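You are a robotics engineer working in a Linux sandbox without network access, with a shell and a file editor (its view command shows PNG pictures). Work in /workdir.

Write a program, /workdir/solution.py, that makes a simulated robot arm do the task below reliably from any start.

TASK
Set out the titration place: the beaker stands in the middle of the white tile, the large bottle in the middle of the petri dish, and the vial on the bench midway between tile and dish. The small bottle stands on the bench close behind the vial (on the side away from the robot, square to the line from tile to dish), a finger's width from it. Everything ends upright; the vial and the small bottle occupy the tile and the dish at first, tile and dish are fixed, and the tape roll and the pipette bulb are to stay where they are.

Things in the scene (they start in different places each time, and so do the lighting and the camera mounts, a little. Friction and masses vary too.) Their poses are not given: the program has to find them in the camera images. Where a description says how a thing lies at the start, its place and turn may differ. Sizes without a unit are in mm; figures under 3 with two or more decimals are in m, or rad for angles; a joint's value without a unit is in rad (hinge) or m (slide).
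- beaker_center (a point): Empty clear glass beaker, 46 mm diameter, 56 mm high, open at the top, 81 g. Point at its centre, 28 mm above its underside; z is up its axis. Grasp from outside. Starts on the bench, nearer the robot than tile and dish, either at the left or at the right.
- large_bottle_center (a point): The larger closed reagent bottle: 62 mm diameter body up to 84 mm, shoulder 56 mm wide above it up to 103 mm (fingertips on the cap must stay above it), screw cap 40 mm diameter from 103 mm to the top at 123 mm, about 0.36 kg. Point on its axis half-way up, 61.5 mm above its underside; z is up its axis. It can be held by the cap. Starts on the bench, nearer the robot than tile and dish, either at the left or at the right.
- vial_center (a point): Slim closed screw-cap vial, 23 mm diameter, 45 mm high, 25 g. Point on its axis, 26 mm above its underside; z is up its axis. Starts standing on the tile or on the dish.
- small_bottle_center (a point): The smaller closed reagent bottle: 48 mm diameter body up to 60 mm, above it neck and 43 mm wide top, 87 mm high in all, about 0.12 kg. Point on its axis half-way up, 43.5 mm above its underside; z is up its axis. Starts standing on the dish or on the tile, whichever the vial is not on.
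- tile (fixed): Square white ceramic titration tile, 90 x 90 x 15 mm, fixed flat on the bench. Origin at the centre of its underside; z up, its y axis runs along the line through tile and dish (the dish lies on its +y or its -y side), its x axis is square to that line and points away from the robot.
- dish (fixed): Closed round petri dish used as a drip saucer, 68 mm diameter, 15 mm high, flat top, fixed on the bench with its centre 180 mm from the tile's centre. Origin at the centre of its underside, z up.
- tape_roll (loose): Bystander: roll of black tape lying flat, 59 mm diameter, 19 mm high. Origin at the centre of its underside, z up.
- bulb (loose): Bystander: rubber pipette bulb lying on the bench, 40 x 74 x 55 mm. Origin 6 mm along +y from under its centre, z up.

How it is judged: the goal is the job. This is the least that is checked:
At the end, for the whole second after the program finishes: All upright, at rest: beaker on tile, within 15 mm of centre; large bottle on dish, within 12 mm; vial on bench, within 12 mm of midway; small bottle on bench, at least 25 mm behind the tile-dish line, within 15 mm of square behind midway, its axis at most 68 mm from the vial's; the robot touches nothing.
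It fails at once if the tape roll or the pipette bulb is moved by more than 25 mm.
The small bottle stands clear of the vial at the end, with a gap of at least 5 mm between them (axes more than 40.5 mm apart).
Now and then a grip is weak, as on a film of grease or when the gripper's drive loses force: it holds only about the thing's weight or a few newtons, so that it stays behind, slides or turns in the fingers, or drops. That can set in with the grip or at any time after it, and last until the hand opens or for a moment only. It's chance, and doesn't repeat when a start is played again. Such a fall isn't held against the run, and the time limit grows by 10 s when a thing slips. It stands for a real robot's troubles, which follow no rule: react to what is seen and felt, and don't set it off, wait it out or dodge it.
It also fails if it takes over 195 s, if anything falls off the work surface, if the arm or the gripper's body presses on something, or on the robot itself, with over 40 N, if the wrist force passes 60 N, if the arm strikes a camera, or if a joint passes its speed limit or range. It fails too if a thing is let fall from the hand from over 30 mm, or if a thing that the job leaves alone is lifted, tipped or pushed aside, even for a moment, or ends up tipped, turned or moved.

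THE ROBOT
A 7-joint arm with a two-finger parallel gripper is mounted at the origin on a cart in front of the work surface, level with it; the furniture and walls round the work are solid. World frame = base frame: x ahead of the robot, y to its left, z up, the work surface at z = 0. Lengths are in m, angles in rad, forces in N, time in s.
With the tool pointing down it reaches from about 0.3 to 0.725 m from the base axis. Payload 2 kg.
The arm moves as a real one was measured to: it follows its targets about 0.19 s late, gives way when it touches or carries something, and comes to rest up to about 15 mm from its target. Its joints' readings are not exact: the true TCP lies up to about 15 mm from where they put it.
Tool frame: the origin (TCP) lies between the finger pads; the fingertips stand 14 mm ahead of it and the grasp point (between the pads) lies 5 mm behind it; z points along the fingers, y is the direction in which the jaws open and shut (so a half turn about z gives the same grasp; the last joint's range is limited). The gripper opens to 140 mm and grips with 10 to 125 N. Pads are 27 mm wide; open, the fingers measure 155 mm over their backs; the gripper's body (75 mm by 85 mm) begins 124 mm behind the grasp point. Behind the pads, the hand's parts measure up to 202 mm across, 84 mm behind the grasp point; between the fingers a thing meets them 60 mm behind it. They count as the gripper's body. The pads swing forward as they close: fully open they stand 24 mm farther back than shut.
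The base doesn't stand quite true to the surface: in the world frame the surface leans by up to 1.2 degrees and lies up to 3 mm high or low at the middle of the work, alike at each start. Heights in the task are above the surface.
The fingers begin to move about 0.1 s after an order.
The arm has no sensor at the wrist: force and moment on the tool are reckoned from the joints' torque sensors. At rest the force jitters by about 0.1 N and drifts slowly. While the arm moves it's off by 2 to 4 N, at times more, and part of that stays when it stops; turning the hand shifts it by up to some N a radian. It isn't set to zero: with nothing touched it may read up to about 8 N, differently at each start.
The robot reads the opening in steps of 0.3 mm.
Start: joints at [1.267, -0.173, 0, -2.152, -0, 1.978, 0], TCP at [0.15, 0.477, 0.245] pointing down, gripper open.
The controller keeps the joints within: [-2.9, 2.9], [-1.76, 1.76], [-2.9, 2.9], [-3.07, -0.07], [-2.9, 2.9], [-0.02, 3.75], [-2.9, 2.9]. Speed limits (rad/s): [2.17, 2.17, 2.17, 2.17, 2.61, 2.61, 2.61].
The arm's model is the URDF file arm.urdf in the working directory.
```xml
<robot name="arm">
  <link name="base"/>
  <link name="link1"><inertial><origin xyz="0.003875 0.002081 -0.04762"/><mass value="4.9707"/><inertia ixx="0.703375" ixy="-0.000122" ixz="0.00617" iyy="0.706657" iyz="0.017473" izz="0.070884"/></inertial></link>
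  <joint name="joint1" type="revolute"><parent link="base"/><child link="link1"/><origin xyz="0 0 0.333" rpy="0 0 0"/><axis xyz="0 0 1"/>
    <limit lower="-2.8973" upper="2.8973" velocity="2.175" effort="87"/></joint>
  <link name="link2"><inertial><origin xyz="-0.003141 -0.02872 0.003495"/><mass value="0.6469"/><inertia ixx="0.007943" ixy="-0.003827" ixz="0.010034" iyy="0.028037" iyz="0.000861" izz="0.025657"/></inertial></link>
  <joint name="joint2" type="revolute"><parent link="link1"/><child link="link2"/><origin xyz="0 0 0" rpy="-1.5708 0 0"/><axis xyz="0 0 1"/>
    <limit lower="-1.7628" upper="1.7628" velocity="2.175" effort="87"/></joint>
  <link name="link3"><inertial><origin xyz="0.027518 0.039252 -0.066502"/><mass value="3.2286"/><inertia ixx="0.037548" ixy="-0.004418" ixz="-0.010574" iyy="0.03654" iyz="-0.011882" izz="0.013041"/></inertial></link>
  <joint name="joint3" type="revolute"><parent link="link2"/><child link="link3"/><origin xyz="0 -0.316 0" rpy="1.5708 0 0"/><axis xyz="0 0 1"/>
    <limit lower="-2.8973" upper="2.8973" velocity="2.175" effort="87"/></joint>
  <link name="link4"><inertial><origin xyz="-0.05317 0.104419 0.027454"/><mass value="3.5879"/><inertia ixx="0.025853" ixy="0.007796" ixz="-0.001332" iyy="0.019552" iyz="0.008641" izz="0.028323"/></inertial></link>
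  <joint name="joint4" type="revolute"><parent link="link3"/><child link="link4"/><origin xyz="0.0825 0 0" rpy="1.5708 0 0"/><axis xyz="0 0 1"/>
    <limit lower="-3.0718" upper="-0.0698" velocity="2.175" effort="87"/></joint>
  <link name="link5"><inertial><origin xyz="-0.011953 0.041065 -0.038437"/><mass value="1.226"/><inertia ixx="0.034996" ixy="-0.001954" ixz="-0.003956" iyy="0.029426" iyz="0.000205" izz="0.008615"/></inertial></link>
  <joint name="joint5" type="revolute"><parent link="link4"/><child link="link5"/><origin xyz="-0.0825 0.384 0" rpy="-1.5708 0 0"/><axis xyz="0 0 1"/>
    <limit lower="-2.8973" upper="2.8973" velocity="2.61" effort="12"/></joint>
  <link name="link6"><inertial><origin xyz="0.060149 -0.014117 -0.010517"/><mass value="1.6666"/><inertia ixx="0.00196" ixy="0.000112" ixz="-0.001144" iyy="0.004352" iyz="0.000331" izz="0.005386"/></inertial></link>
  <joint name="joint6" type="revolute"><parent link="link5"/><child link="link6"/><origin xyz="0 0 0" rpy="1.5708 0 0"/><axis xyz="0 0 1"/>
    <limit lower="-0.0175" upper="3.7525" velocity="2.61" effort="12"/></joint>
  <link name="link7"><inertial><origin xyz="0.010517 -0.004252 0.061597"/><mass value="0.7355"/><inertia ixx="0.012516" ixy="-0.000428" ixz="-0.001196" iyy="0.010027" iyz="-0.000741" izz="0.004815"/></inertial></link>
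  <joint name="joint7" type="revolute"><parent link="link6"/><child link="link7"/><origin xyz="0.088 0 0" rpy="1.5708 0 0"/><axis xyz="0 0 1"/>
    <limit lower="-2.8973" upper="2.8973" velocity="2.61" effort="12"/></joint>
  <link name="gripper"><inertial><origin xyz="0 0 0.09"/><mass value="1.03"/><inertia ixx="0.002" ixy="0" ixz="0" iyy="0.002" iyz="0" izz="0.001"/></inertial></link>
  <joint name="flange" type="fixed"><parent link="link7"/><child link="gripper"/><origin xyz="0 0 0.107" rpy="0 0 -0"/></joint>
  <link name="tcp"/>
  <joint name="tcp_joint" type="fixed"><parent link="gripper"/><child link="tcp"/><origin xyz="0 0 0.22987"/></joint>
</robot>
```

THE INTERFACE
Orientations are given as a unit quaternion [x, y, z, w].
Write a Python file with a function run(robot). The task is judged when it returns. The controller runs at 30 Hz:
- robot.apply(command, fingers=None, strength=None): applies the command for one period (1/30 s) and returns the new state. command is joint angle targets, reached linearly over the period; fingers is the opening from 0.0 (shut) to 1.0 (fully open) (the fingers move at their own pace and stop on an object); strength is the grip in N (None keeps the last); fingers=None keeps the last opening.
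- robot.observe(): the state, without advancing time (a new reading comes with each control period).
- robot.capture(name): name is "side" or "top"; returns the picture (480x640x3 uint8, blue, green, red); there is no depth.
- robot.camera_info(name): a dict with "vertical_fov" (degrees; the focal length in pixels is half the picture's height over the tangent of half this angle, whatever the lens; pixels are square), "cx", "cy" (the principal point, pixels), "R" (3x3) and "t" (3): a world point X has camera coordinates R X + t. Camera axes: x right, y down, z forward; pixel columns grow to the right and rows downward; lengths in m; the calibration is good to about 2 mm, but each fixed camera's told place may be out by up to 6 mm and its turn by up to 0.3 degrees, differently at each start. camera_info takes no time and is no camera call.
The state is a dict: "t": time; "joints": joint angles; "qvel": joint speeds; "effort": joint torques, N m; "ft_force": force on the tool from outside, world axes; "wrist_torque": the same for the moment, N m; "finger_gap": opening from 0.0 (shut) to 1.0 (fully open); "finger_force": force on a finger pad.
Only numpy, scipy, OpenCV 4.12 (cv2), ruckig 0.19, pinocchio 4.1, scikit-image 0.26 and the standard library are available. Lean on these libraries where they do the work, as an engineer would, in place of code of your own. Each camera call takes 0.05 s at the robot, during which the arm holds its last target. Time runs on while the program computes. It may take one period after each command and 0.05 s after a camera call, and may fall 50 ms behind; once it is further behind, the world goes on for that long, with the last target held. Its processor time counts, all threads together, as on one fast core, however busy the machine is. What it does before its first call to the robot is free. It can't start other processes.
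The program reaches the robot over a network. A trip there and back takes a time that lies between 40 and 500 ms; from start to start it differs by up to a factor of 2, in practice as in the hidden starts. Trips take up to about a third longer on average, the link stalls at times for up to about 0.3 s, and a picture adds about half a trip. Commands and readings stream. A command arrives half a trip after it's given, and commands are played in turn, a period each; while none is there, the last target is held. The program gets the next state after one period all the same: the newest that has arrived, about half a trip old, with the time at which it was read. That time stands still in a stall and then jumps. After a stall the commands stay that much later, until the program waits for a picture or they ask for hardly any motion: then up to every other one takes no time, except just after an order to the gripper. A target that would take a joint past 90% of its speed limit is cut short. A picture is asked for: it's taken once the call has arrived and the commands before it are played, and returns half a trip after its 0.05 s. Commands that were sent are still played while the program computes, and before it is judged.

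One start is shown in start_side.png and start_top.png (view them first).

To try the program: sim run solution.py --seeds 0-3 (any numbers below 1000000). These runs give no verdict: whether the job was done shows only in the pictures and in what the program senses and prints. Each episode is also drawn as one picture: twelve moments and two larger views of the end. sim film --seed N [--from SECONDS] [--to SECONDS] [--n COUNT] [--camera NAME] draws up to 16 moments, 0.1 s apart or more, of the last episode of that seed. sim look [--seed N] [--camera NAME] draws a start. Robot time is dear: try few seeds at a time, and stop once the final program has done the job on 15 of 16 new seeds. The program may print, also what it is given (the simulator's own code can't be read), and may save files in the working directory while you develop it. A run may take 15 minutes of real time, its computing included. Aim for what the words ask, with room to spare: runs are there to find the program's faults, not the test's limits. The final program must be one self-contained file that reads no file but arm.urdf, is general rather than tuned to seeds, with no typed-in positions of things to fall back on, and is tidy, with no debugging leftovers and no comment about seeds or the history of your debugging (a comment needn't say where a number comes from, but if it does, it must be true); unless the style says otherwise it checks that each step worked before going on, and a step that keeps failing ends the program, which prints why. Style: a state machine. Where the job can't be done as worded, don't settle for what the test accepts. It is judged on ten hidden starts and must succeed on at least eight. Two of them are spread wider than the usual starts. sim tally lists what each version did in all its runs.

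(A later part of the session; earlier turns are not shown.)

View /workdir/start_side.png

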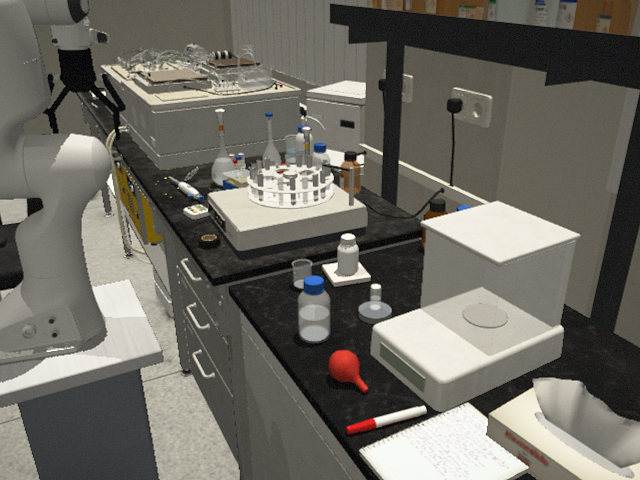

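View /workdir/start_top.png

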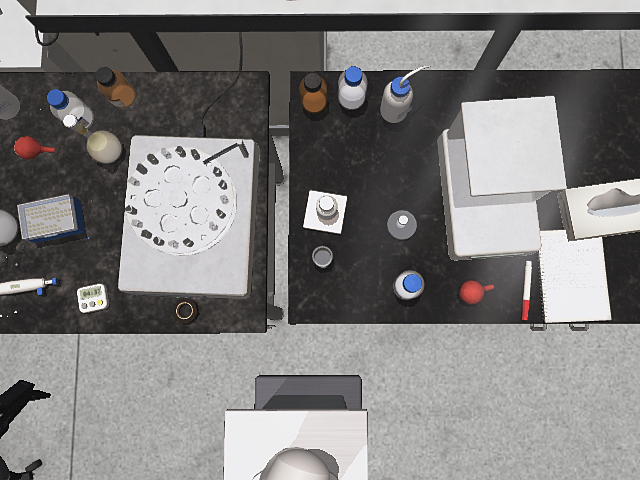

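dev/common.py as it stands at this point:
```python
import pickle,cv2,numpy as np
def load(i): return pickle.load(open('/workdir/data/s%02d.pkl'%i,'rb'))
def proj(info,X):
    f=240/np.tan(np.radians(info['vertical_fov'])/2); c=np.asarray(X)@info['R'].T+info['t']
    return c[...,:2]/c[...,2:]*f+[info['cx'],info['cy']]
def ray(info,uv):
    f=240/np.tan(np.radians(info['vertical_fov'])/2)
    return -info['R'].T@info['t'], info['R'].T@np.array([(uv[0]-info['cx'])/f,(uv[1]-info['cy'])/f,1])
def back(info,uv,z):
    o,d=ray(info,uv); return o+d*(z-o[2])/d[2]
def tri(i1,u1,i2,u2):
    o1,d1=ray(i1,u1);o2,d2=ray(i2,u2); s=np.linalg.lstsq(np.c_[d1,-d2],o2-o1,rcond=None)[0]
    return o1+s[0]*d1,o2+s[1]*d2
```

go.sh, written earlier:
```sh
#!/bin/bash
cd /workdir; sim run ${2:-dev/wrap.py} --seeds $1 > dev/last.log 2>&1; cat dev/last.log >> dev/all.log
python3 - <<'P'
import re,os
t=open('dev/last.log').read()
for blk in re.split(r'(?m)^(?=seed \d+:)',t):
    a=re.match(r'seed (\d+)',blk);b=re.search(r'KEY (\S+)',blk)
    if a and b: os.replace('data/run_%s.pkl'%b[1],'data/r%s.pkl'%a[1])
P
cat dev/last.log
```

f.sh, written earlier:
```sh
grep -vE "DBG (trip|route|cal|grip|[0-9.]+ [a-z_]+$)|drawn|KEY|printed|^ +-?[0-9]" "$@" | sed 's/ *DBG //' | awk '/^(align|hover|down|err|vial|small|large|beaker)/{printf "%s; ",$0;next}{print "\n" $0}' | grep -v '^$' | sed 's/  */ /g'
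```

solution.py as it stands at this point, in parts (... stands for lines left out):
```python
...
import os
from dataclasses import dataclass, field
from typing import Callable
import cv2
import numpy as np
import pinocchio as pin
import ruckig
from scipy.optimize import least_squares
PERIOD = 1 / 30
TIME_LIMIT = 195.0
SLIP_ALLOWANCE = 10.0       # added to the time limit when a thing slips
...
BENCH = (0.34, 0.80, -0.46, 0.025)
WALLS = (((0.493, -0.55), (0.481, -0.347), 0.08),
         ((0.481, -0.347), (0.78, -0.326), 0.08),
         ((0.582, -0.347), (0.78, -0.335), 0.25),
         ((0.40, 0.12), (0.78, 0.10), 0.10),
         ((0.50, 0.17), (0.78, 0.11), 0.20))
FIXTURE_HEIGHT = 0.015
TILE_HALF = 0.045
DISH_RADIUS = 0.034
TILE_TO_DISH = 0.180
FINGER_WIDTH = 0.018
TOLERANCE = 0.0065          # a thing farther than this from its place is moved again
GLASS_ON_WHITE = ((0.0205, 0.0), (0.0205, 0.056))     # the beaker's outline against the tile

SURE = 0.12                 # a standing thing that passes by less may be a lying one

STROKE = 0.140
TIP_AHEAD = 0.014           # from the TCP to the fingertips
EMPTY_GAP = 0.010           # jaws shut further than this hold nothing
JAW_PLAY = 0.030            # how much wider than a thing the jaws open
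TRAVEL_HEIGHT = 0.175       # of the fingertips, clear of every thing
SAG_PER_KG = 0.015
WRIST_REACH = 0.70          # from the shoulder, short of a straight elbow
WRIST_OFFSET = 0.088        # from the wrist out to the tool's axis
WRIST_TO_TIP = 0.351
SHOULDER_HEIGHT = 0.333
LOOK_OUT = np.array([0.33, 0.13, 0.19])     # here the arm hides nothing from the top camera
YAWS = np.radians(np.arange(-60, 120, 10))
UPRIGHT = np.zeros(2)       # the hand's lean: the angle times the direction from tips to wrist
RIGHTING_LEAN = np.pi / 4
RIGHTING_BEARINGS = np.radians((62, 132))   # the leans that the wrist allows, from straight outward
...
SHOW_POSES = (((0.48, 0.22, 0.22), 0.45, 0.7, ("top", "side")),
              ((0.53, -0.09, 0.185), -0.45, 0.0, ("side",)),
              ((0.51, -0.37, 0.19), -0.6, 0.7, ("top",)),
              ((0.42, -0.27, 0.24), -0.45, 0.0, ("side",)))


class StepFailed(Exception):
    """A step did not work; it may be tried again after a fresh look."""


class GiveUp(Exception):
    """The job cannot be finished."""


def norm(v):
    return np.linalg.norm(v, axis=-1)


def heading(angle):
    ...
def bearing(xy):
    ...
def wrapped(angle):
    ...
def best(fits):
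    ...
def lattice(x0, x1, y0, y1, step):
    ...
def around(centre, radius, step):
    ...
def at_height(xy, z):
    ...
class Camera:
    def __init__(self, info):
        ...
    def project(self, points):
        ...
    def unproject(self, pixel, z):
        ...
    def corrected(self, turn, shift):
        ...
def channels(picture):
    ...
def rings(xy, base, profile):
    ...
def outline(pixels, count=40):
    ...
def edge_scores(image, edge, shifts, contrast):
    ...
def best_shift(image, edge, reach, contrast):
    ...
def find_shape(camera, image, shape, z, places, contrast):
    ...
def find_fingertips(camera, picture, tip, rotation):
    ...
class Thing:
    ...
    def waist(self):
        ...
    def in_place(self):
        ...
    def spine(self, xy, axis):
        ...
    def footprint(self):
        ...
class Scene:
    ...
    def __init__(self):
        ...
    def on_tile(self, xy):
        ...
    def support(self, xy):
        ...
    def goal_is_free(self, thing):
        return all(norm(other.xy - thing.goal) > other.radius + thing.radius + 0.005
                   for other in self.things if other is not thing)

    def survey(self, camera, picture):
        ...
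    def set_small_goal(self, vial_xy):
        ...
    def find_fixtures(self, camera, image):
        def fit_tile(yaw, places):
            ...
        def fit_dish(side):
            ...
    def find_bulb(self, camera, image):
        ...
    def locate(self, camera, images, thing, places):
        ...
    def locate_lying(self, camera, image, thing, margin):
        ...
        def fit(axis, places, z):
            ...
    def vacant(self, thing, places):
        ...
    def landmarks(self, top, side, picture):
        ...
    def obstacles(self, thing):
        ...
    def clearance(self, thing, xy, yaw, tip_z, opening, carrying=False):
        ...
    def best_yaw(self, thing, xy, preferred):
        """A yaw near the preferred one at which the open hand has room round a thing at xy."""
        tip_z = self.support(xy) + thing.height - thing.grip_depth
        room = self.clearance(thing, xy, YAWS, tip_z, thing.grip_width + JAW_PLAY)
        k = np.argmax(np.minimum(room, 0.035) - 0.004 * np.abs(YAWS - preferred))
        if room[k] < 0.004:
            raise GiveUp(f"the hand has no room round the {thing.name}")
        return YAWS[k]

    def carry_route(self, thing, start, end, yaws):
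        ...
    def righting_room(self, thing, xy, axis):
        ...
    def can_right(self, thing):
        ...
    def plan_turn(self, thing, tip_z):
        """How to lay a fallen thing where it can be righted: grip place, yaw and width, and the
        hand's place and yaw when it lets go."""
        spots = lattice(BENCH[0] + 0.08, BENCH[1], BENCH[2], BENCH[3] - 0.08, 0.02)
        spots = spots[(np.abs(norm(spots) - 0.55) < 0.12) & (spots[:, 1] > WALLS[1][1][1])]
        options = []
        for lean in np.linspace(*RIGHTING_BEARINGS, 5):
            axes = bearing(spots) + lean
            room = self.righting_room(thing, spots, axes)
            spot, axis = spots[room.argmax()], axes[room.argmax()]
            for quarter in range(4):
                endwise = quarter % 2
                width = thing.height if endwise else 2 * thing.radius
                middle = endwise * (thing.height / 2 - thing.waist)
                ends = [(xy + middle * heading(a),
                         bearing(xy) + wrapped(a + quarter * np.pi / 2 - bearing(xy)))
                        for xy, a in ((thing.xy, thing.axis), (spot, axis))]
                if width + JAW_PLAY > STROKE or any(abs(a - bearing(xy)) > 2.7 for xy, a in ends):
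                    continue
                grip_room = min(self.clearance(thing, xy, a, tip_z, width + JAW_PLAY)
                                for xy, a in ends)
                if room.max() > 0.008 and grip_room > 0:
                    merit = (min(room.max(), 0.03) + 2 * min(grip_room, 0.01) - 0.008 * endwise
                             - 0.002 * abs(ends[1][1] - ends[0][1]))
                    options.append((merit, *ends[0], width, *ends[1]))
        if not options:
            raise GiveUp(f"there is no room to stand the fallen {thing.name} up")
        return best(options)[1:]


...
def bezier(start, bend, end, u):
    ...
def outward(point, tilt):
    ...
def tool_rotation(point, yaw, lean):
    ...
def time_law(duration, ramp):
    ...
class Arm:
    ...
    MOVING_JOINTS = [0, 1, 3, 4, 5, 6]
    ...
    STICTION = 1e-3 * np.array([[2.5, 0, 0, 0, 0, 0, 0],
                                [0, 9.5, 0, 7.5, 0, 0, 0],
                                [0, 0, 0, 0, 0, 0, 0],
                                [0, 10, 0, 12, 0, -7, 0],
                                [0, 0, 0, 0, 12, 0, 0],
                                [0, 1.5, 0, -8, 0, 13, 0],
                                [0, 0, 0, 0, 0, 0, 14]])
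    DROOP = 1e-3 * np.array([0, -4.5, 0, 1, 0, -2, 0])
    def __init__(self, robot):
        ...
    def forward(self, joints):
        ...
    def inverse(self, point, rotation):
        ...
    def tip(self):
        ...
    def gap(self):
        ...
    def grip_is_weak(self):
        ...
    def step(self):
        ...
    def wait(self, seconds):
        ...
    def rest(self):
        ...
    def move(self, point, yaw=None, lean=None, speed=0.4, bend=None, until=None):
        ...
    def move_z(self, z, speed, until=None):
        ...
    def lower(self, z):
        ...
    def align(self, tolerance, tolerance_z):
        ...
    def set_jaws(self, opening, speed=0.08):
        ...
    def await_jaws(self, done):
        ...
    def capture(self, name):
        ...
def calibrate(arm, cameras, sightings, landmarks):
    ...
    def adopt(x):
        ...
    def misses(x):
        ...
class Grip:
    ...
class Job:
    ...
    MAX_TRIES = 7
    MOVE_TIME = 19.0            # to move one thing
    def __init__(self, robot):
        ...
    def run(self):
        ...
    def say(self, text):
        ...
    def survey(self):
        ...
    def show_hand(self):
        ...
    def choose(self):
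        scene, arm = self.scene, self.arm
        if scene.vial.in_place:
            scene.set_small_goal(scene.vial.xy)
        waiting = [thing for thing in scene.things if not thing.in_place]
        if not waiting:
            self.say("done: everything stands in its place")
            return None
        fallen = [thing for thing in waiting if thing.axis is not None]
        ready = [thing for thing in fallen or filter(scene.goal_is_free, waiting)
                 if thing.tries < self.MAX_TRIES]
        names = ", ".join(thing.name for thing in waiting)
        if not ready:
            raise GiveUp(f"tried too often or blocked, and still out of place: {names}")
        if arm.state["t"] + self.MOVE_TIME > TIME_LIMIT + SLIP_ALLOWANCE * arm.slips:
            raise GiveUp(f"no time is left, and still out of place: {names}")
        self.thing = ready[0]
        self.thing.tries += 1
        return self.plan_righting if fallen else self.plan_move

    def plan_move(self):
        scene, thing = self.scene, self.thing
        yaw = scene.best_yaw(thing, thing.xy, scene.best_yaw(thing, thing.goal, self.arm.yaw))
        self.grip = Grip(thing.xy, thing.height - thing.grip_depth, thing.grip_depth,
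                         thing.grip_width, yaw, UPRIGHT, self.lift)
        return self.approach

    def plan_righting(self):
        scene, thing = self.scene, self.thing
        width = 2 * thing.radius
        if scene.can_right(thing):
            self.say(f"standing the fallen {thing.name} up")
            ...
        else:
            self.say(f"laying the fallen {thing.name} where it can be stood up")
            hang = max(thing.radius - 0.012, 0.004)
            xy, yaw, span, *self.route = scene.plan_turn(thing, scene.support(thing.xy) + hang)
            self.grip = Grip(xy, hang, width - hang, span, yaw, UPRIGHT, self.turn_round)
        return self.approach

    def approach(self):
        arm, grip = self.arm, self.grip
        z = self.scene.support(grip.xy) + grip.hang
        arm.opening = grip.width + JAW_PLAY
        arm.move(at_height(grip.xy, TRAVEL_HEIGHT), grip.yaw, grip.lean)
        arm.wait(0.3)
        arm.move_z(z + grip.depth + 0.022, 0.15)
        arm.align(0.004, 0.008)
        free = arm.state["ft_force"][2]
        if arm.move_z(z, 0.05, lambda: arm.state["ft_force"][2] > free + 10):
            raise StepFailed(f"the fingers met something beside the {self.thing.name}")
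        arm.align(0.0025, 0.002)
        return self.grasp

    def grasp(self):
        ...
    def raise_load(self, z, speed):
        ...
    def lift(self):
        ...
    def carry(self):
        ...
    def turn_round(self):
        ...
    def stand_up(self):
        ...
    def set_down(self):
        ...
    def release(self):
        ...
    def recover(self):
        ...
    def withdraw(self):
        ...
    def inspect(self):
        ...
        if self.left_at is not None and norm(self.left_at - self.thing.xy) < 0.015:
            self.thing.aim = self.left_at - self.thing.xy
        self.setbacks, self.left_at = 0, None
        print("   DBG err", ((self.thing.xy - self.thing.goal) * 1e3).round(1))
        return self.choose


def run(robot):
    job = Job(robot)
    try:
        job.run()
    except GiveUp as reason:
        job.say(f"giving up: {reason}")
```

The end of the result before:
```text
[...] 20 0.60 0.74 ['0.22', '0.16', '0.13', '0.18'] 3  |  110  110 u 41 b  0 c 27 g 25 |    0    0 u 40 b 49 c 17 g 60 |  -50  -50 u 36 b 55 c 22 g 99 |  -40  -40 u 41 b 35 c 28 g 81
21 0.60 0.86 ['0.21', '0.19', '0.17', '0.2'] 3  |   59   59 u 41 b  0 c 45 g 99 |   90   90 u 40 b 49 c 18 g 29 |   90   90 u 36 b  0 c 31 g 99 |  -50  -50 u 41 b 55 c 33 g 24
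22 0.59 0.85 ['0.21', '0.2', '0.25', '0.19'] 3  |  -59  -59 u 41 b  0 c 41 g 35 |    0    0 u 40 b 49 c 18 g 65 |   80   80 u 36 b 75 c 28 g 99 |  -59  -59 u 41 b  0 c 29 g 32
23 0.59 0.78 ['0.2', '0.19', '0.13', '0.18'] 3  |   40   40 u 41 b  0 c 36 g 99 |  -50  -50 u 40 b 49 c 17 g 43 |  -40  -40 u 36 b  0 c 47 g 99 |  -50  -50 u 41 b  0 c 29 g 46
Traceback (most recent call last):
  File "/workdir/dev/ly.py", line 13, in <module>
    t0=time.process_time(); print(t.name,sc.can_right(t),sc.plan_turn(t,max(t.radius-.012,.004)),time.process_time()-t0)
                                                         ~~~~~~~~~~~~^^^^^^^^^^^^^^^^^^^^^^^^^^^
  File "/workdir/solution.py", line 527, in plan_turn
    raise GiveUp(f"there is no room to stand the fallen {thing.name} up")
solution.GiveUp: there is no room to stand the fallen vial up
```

```bash
cd /workdir/dev; cat >> ly.py <<'E'
E
python3 - <<'E'
import sys; sys.path.insert(0,'/workdir')
from common import *
import solution as S
d=pickle.load(open('../data/r21.pkl','rb')); c=S.Camera(d['top_info']); sc=S.Scene(); sc.survey(c,d['pics'][0][1])
t=sc.vial; t.xy=np.array([ 0.648,-0.2262]); t.axis=5.655
print(sc.dish,sc.small.xy)
for q in range(2): print(sc.clearance(t,t.xy,np.array(t.axis+q*np.pi/2),.004,[.053,.075][q]))
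spots = S.lattice(.42,.8,-.32,-.055,.02); spots=spots[abs(S.norm(spots)-.55)<.12]
for lean in np.linspace(*S.RIGHTING_BEARINGS,5):
    r=sc.righting_room(t,spots,S.bearing(spots)+lean); print(np.degrees(lean),r.max(),spots[r.argmax()])
E
```

```text
   DBG large bottle 0.21
   DBG beaker 0.19
   DBG small bottle 0.17
   DBG vial 0.2
[ 0.62741992 -0.26925862] [ 0.62891474 -0.26753922]
-0.024
-0.0010670298187474558
62.0 0.021480337051391837 [ 0.48 -0.2 ]
79.5 0.020202547474932497 [ 0.5 -0.2]
97.0 0.017262102900145126 [ 0.54 -0.2 ]
114.5 0.009737693794060046 [ 0.56 -0.18]
132.0 0.0008883733004679262 [ 0.62 -0.2 ]
```

```bash
cd /workdir; python3 - <<'E'
s=open('solution.py').read()
def rep(a,b):
    global s
    assert s.count(a)==1,(a,s.count(a)); s=s.replace(a,b)
def between(a,b,new):
    global s
    i=s.index(a); j=s.index(b,i); s=s[:i]+new+s[j:]
rep('''class GiveUp(Exception):
    """The job cannot be finished."""
''','''class NoRoom(Exception):
    """A thing cannot be moved as the others stand now."""


class GiveUp(Exception):
    """The job cannot be finished."""
''')
rep('raise GiveUp(f"the hand has no room round the','raise NoRoom(f"the hand has no room round the')
rep('raise GiveUp(f"there is no room to stand','raise NoRoom(f"there is no room to stand')
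rep('''        return all(norm(other.xy - thing.goal) > other.radius + thing.radius + 0.005
''','''        return all(norm(other.footprint() - thing.goal).min() > other.radius + thing.radius + 0.005
''')
between("        fallen = [thing for thing in waiting","        self.grip = Grip(thing.xy, thing.height",'''        names = ", ".join(thing.name for thing in waiting)
        if arm.state["t"] + self.MOVE_TIME > TIME_LIMIT + SLIP_ALLOWANCE * arm.slips:
            raise GiveUp(f"no time is left, and still out of place: {names}")
        for thing in sorted(waiting, key=lambda thing: thing.axis is None):
            if thing.tries < self.MAX_TRIES:
                try:
                    self.grip = (self.plan_move if thing.axis is None else self.plan_righting)(thing)
                except NoRoom as reason:
                    self.say(reason)
                    continue
                self.thing = thing
                thing.tries += 1
                return self.approach
        raise GiveUp(f"tried too often or no room, and still out of place: {names}")

    def plan_move(self, thing):
        scene = self.scene
        if not scene.goal_is_free(thing):
            raise NoRoom(f"the place of the {thing.name} is taken")
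        yaw = scene.best_yaw(thing, thing.xy, scene.best_yaw(thing, thing.goal, self.arm.yaw))
''')
between("        self.grip = Grip(thing.xy, thing.height","    def approach(self)",'''        return Grip(thing.xy, thing.height - thing.grip_depth, thing.grip_depth, thing.grip_width,
                    yaw, UPRIGHT, self.lift)

    def plan_righting(self, thing):
        scene, width = self.scene, 2 * thing.radius
        if scene.can_right(thing):
            self.say(f"standing the fallen {thing.name} up")
            hang = max(thing.radius - 0.008, 0.013)
            toward_top = heading(thing.axis)
            yaw = bearing(thing.xy) + wrapped(thing.axis - bearing(thing.xy))
            return Grip(thing.xy - (thing.radius - hang) * toward_top, hang, width - hang, width,
                        yaw, RIGHTING_LEAN * toward_top, self.stand_up)
        hang = max(thing.radius - 0.012, 0.004)
        xy, yaw, span, *self.route = scene.plan_turn(thing, scene.support(thing.xy) + hang)
        self.say(f"laying the fallen {thing.name} where it can be stood up")
        return Grip(xy, hang, width - hang, span, yaw, UPRIGHT, self.turn_round)

''')
open('solution.py','w').write(s)
w=open('dev/wrap.py').read()
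w=w.replace("def run(robot):",'''import json
CFG=json.load(open('/workdir/dev/cfg.json'))
carry0=m.Job.carry; done=set()
def carry(self):
    th=self.thing; arm=self.arm
    if th.name in CFG and th.name not in done:
        done.add(th.name); u,ang=CFG[th.name]; bend,end,yaw=self.route
        p=m.bezier(arm.point,bend,end,u); arm.move(p,speed=.14)
        arm.move(p-[0,0,.02],lean=ang*m.heading(arm.yaw),speed=.1); arm.rest(); arm.held=None; arm.set_jaws(th.grip_width+.04); arm.rest(); print('INJECT',th.name,p)
        arm.slips+=2
        return self.withdraw
    return carry0(self)
m.Job.carry=carry
def run(robot):''')
open('dev/topple.py','w').write(w)
E
echo '{"vial":[1.0,0.7]}' > dev/cfg.json; dev/go.sh 16 dev/topple.py | dev/f.sh;  echo '{"beaker":[0.2,0.95]}' > dev/cfg.json; dev/go.sh 17 dev/topple.py | dev/f.sh | tail -22
```

```text
seed 16: ran (25.46 s, 0.97 s of it while the program computed)
 peaks (forces smoothed over 0.04 s; joint_speed as a share of its limit): {'wrist_N': 2.77, 'joint_speed': 0.56}
large bottle 0.2; beaker 0.2; small bottle 0.21; vial 0.19; large bottle 0.2; beaker 0.2; small bottle 0.21; vial 0.2; 
 [ 12.6 s] calibrated on 5 sightings of the fingertips
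align [-2.1 -2.7 1.9] [0. 0. 0.]; align [-1.6 -3. -0.8] [0. 0. 0.]; align [-1.7 0.1 -0.9] [ 0. -2.5 0. ]; 
 [ 23.8 s] giving up: [ 0.654 -0.129 0.046] is out of the arm's reach
1 run
seed 17: stopped at 77.78 s: the arm or the gripper's body pressed on something with over 40 N (arm wrist2 on balance_c2) (77.78 s, 2.53 s of it while the program computed)
 peaks (forces smoothed over 0.04 s; joint_speed as a share of its limit): {'wrist_N': 11.15, 'joint_speed': 0.62}
large bottle 0.16; beaker 0.18; small bottle 0.26; vial 0.2; large bottle 0.16; beaker 0.18; small bottle 0.26; vial 0.2; 
 [ 13.9 s] calibrated on 5 sightings of the fingertips
align [-2.3 -1.8 2.3] [0. 0. 0.]; align [-1.6 -2. -0.6] [0. 0. 0.]; align [-0.7 -2.9 1.2] [0. 0. 0.4]; hover [-1.2 -2.7 -0.8]; down [0.0019 0.0026 0.0047] 0.0007; small bottle 0.26; large bottle 0.15; beaker 0.17; vial 0.23; 
 [ 31.1 s] from their places: vial 4.1 mm, small bottle 107.5 mm, large bottle 240.0 mm, beaker 129.2 mm
err [2.5 3.2]; align [-1.1 2.9 2.9] [0. 0. 0.]; align [-0.6 2.9 -0.4] [0. 0. 0.]; align [-0.9 0.3 -0.4] [0. 2.4 0. ]; align [ 0.3 -0.6 -0.3] [0. 2.4 1.8]; hover [ 0.3 -0.5 0.3]; down [0.0001 0.0005 0.0056] 0.0016; vial 0.23; large bottle 0.15; beaker 0.17; small bottle 0.19; 
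 [ 49.4 s] from their places: vial 4.1 mm, small bottle 1.5 mm, large bottle 240.0 mm, beaker 129.2 mm
err [ 1.5 -0.1]; align [0.1 1.1 0.6] [0. 0. 0.]; align [-0.1 1.3 -0.9] [0. 0. 0.]; align [ 0.4 -0.9 -0.6] [0. 0. 5.4]; hover [ 0.3 -0.9 0.3]; down [0.0004 0.001 0.0084] 0.0044; vial 0.22; small bottle 0.19; beaker 0.17; large bottle 0.1; 
lying large bottle [np.float32(0.43), np.float32(0.33)] [ 0.66 -0.032] 86.0
 [ 66.7 s] from their places: vial 4.1 mm, small bottle 1.5 mm, large bottle 4.1 mm, beaker 129.2 mm
err [0. 4.1]; align [0.1 2.2 1.7] [0. 0. 0.]; align [-0.2 2.3 -0.9] [0. 0. 0.]; 
1 run
```

```bash
cd /workdir; sed -i 's/^SURE = 0.12 /SURE = 0.10 /' solution.py; python3 - <<'E'
w=open('dev/topple.py').read()
w=w.replace("lean=ang*m.heading(arm.yaw)","lean=ang*m.heading(m.bearing(p)+np.radians(dd))").replace("u,ang=CFG","u,ang,dd=CFG")
w=w.replace("m.Job.carry=carry","""m.Job.carry=carry
choose0=m.Job.choose
def choose(self):
    for t in self.scene.things:
        t.tries = 0 if t.name in CFG and (t.name not in done or t.axis is not None) else 99
    return choose0(self)
m.Job.choose=choose
m.Scene.goal_is_free=lambda s,t:True
m.Scene.best_yaw0=m.Scene.best_yaw
m.Scene.best_yaw=lambda s,t,xy,p: 1.3 if xy is t.goal else s.best_yaw0(t,xy,p)""")
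open('dev/topple.py','w').write(w)
E
echo '{"vial":[1.0,0.7,100],"beaker":[0.0,0.95,45]}' > dev/cfg.json; dev/go.sh 16 dev/topple.py | dev/f.sh
```

```text
seed 16: ran (116.99 s, 7.22 s of it while the program computed)
 peaks (forces smoothed over 0.04 s; joint_speed as a share of its limit): {'wrist_N': 3.59, 'joint_speed': 0.68}
large bottle 0.2; beaker 0.2; small bottle 0.21; vial 0.19; large bottle 0.2; beaker 0.2; small bottle 0.21; vial 0.19; 
 [ 12.5 s] calibrated on 5 sightings of the fingertips
align [-2.2 -2.7 2.1] [0. 0. 0.]; align [-1.6 -2.9 -0.9] [0. 0. 0.]; align [-1.7 0. -0.9] [ 0. -2.5 0. ]; 
 [ 20.7 s] lift: the grip on the vial has gone weak
down [ 0.002 -0.0003 0.0024] -0.0016; small bottle 0.23; large bottle 0.19; beaker 0.19; vial 0.21; 
 [ 25.4 s] from their places: vial 92.9 mm, small bottle 105.1 mm, large bottle 138.9 mm, beaker 272.5 mm
err [ 4.2 92.8]; align [-1.8 3.6 2.1] [ 0. -0. 0.]; align [-1.2 3.4 -0.8] [ 0. -0. 0.]; align [-1.5 0.4 -0.8] [0. 2.9 0. ]; 
 INJECT vial [ 0.65408783 -0.1274316 0.066 ]
small bottle 0.23; large bottle 0.19; beaker 0.19; vial 0.0; 
halves 208.28416 178.17561
lying vial [np.float32(0.9), np.float32(0.9)] [ 0.675 -0.107] 410.0
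 [ 41.5 s] from their places: vial 29.8 mm (fallen), small bottle 105.1 mm, large bottle 138.9 mm, beaker 272.5 mm
err [21. 21.2]; 
 [ 41.5 s] laying the fallen vial where it can be stood up
align [-0.6 4.4 1.9] [0. 0. 0.]; align [-1.4 0. 1.9] [0. 3.8 0. ]; align [-0.4 -0.3 -0.8] [0. 3.8 0. ]; hover [-0.6 -2.9 -1.8]; down [0.001 0.0029 0.0021] -0.0019; small bottle 0.23; large bottle 0.19; beaker 0.19; vial 0.0; 
halves 178.8885 209.44637
lying vial [np.float32(0.89), np.float32(0.89)] [ 0.421 -0.157] 112.0
 [ 62.5 s] from their places: vial 234.8 mm (fallen), small bottle 105.1 mm, large bottle 138.9 mm, beaker 272.5 mm
err [-233. -29.]; 
 [ 62.5 s] standing the fallen vial up
align [ 0. -0.5 -1.7] [0. 0. 0.]; align [-0.1 -0.1 -2.5] [0. 0. 0.]; align [-0.2 -0.1 -1. ] [ 0. 0. -2.1]; hover [-1.7 -0.1 -0.5]; down [ 0.0016 -0.0008 0.0045] 0.0005; small bottle 0.23; large bottle 0.19; beaker 0.19; vial 0.23; 
 [ 82.7 s] from their places: vial 233.1 mm, small bottle 105.1 mm, large bottle 138.9 mm, beaker 272.5 mm
err [-231.1 -30.6]; align [1.6 1.7 1.1] [ 0. 0. -0.]; align [ 0.9 1.5 -1.2] [ 0. 0. -0.]; 
 INJECT beaker [ 0.37521911 -0.25250478 0.077 ]
vial 0.23; small bottle 0.23; large bottle 0.19; beaker 0.0; 
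halves 218.22559 219.13493
lying beaker [np.float32(0.45), np.float32(0.45)] [ 0.516 -0.395] 92.0
 [ 99.8 s] inspect: the beaker is nowhere to be seen
vial 0.23; small bottle 0.23; large bottle 0.19; beaker 0.0; 
halves 218.29427 219.10999
lying beaker [np.float32(0.45), np.float32(0.46)] [ 0.516 -0.395] 452.0
 [102.2 s] inspect: the beaker is nowhere to be seen
vial 0.23; small bottle 0.23; large bottle 0.19; beaker 0.0; 
halves 218.1885 219.22008
lying beaker [np.float32(0.45), np.float32(0.45)] [ 0.516 -0.395] 92.0
 [104.8 s] inspect: the beaker is nowhere to be seen
vial 0.23; small bottle 0.23; large bottle 0.19; beaker 0.0; 
halves 218.40366 218.78473
lying beaker [np.float32(0.46), np.float32(0.45)] [ 0.517 -0.395] 94.0
 [107.3 s] inspect: the beaker is nowhere to be seen
vial 0.23; small bottle 0.23; large bottle 0.19; beaker 0.0; 
halves 218.39244 219.23979
lying beaker [np.float32(0.46), np.float32(0.45)] [ 0.516 -0.395] 92.0
 [109.8 s] inspect: the beaker is nowhere to be seen
vial 0.23; small bottle 0.23; large bottle 0.19; beaker 0.0; 
halves 218.19731 219.23607
lying beaker [np.float32(0.45), np.float32(0.46)] [ 0.516 -0.395] 452.0
 [112.4 s] inspect: the beaker is nowhere to be seen
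vial 0.23; small bottle 0.23; large bottle 0.19; beaker 0.0; 
halves 218.35802 218.74718
lying beaker [np.float32(0.45), np.float32(0.45)] [ 0.517 -0.395] 94.0
 [114.8 s] inspect: the beaker is nowhere to be seen
 [114.8 s] giving up: steps keep failing, last: the beaker is nowhere to be seen
1 run
```

```bash
cd /workdir/dev; python3 - <<'E'
from common import *
d=pickle.load(open('../data/r16.pkl','rb')); cv2.imwrite('z.png',cv2.resize(d['pics'][-1][1][150:360,270:500],None,fx=5,fy=5,interpolation=cv2.INTER_NEAREST))
E
cd ..; sim film --seed 16 --from 64 --to 80 --n 12 --camera side
```

View /workdir/dev/z.png

```text
picture: /workdir/pics/part_1_16.png
```

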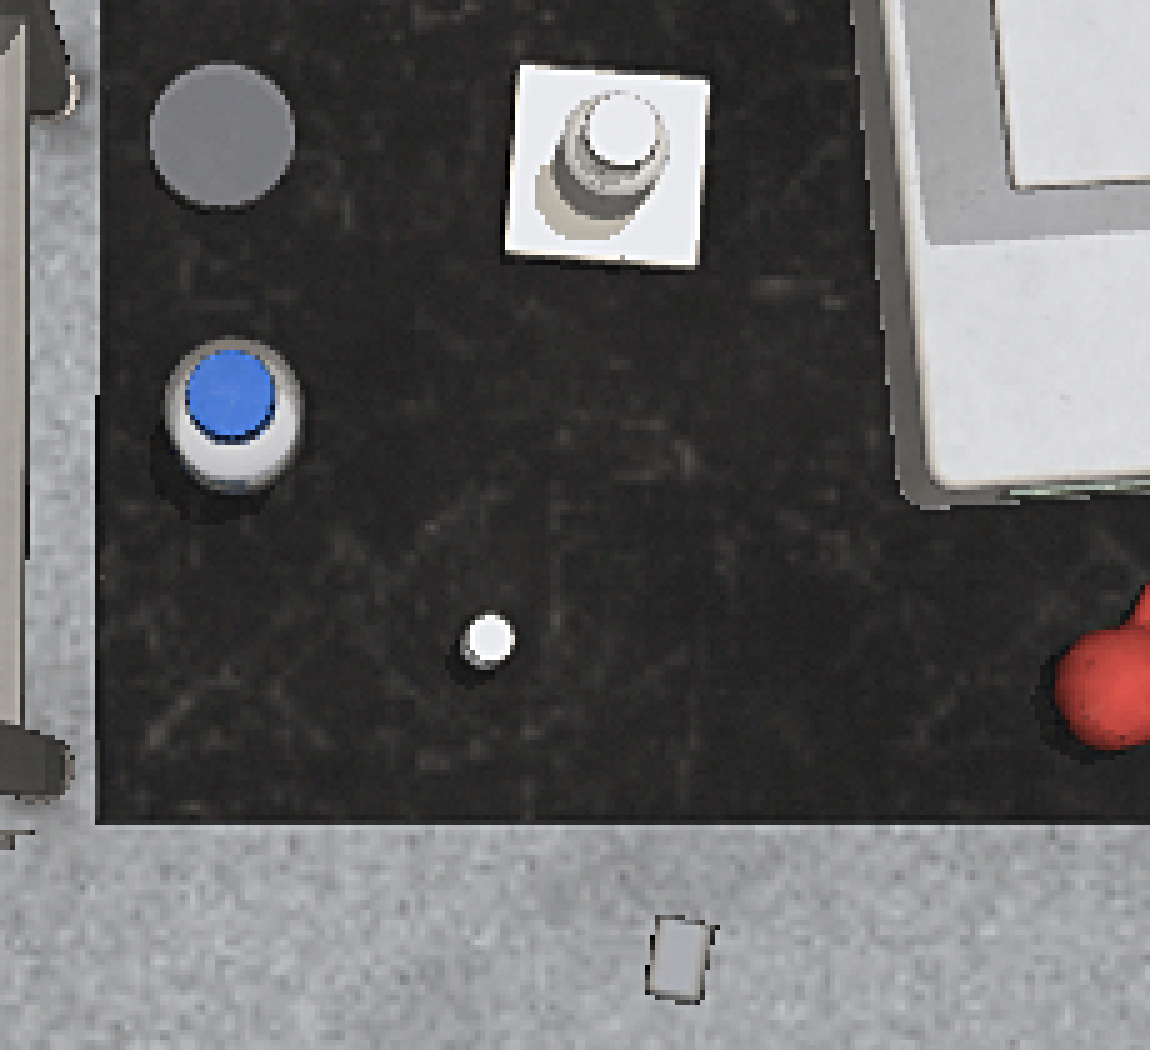

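```bash
cd /workdir; echo '{"beaker":[0.25,0.95,100]}' > dev/cfg.json; dev/go.sh 21 dev/topple.py | dev/f.sh | head -24;  echo '{"large bottle":[0.45,0.8,55]}' > dev/cfg.json; dev/go.sh 5 dev/topple.py | dev/f.sh | head -24; cd dev;  python3 - <<'E'
from common import *
L=[]
for s in (21,5):
    d=pickle.load(open('../data/r%d.pkl'%s,'rb')); L.append(cv2.resize(d['pics'][7][1][150:330,280:460],None,fx=5,fy=5,interpolation=cv2.INTER_NEAREST))
cv2.imwrite('z.png',np.hstack(L))
E
```

View /workdir/dev/z.png

```text
seed 21: ran (96.78 s, 3.09 s of it while the program computed)
 peaks (forces smoothed over 0.04 s; joint_speed as a share of its limit): {'wrist_N': 8.18, 'joint_speed': 0.58}
large bottle 0.21; beaker 0.19; small bottle 0.17; vial 0.2; large bottle 0.21; beaker 0.19; small bottle 0.17; vial 0.19; 
 [ 12.6 s] calibrated on 5 sightings of the fingertips
align [0.3 0.2 2. ] [0. 0. 0.]; align [ 0.1 -0.1 -0.7] [0. 0. 0.]; 
 INJECT beaker [ 0.49707525 -0.27368697 0.077 ]
vial 0.2; small bottle 0.18; large bottle 0.21; beaker 0.0; 
halves 187.2716 187.028
lying beaker [np.float32(0.81), np.float32(0.81)] [ 0.492 -0.231] 268.0
 [ 29.9 s] from their places: vial 87.3 mm, small bottle 103.0 mm, large bottle 276.2 mm, beaker 215.8 mm (fallen)
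err [-169.2 -133.9]; 
 [ 29.9 s] laying the fallen beaker where it can be stood up
align [0.9 1.8 1.7] [0. 0. 0.]; align [ 0.8 1.7 -1.1] [0. 0. 0.]; hover [-0.4 -0.4 -1.3]; down [ 0.0017 -0.0003 0.0048] 0.0008; vial 0.2; small bottle 0.18; large bottle 0.21; beaker 0.0; 
halves 186.27074 186.38994
lying beaker [np.float32(0.83), np.float32(0.8)] [ 0.447 -0.236] 214.0
 [ 52.1 s] from their places: vial 87.3 mm, small bottle 103.0 mm, large bottle 276.2 mm, beaker 255.0 mm (fallen)
err [-213.6 -139.2]; 
 [ 52.1 s] laying the fallen beaker where it can be stood up
align [1.6 0.4 1.6] [0. 0. 0.]; align [ 1.5 0.4 -0.7] [0. 0. 0.]; hover [-0.9 -1.2 -1.3]; down [0.0022 0.0004 0.005 ] 0.001; vial 0.2; small bottle 0.18; large bottle 0.21; beaker 0.0; 
halves 186.18118 186.53445
lying beaker [np.float32(0.82), np.float32(0.8)] [ 0.443 -0.238] 30.0
 [ 74.9 s] from their places: vial 87.3 mm, small bottle 103.0 mm, large bottle 276.2 mm, beaker 260.0 mm (fallen)
err [-218.2 -141.4]; 
 [ 74.9 s] standing the fallen beaker up
seed 5: ran (80.18 s, 3.08 s of it while the program computed)
 peaks (forces smoothed over 0.04 s; joint_speed as a share of its limit): {'wrist_N': 10.06, 'joint_speed': 0.62}
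large bottle 0.14; beaker 0.2; small bottle 0.25; vial 0.2; large bottle 0.16; beaker 0.2; small bottle 0.25; vial 0.2; 
 [ 15.4 s] calibrated on 5 sightings of the fingertips
align [-0.7 -0.5 1.2] [0. 0. 0.]; align [-1. -0.6 -0.6] [0. 0. 0.]; 
 INJECT large bottle [ 0.49339253 -0.23913011 0.144 ]
vial 0.2; small bottle 0.26; beaker 0.2; large bottle 0.0; 
lying large bottle [np.float32(0.7), np.float32(0.61)] [ 0.503 -0.184] 42.0
 [ 32.8 s] from their places: vial 88.1 mm, small bottle 106.9 mm, large bottle 212.1 mm (fallen), beaker 246.7 mm
err [-153.3 -146.6]; 
 [ 32.8 s] laying the fallen large bottle where it can be stood up
align [0.2 3.8 1.3] [0. 0. 0.]; align [ 0.3 3.4 -1.2] [0. 0. 0.]; align [-0.2 1.2 -0.9] [0. 2.9 0. ]; hover [ 3.4 -2.2 -1.2]; align [ 3.3 -2.1 -1.3] [0. 2.9 5.4]; align [ 1.3 -1.5 -1.6] [2.8 2.9 5.4]; down [0.0009 0.0004 0.0046] 0.0006; vial 0.2; small bottle 0.26; beaker 0.2; large bottle 0.0; 
lying large bottle [np.float32(0.7), np.float32(0.61)] [ 0.42 -0.239] 50.0
 [ 56.3 s] from their places: vial 88.1 mm, small bottle 106.9 mm, large bottle 311.4 mm (fallen), beaker 246.7 mm
err [-237. -202.]; 
 [ 56.3 s] standing the fallen large bottle up
align [-0. -4.1 3.8] [0. 0. 0.]; align [ 0.3 -0.5 3.4] [ 0. -3.5 0. ]; align [ 1.3 -0.5 0.9] [ 0. -3.5 0. ]; hover [-1. 1.6 1.9]; down [ 0.0018 -0.0007 0.0075] 0.0035; vial 0.2; small bottle 0.26; beaker 0.2; large bottle 0.19; 
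 [ 78.6 s] from their places: vial 88.1 mm, small bottle 106.9 mm, large bottle 307.4 mm, beaker 246.7 mm
err [-233.8 -199.5]; 
 [ 78.6 s] giving up: tried too often or no room, and still out of place: vial, small bottle, large bottle, beaker
1 run
```

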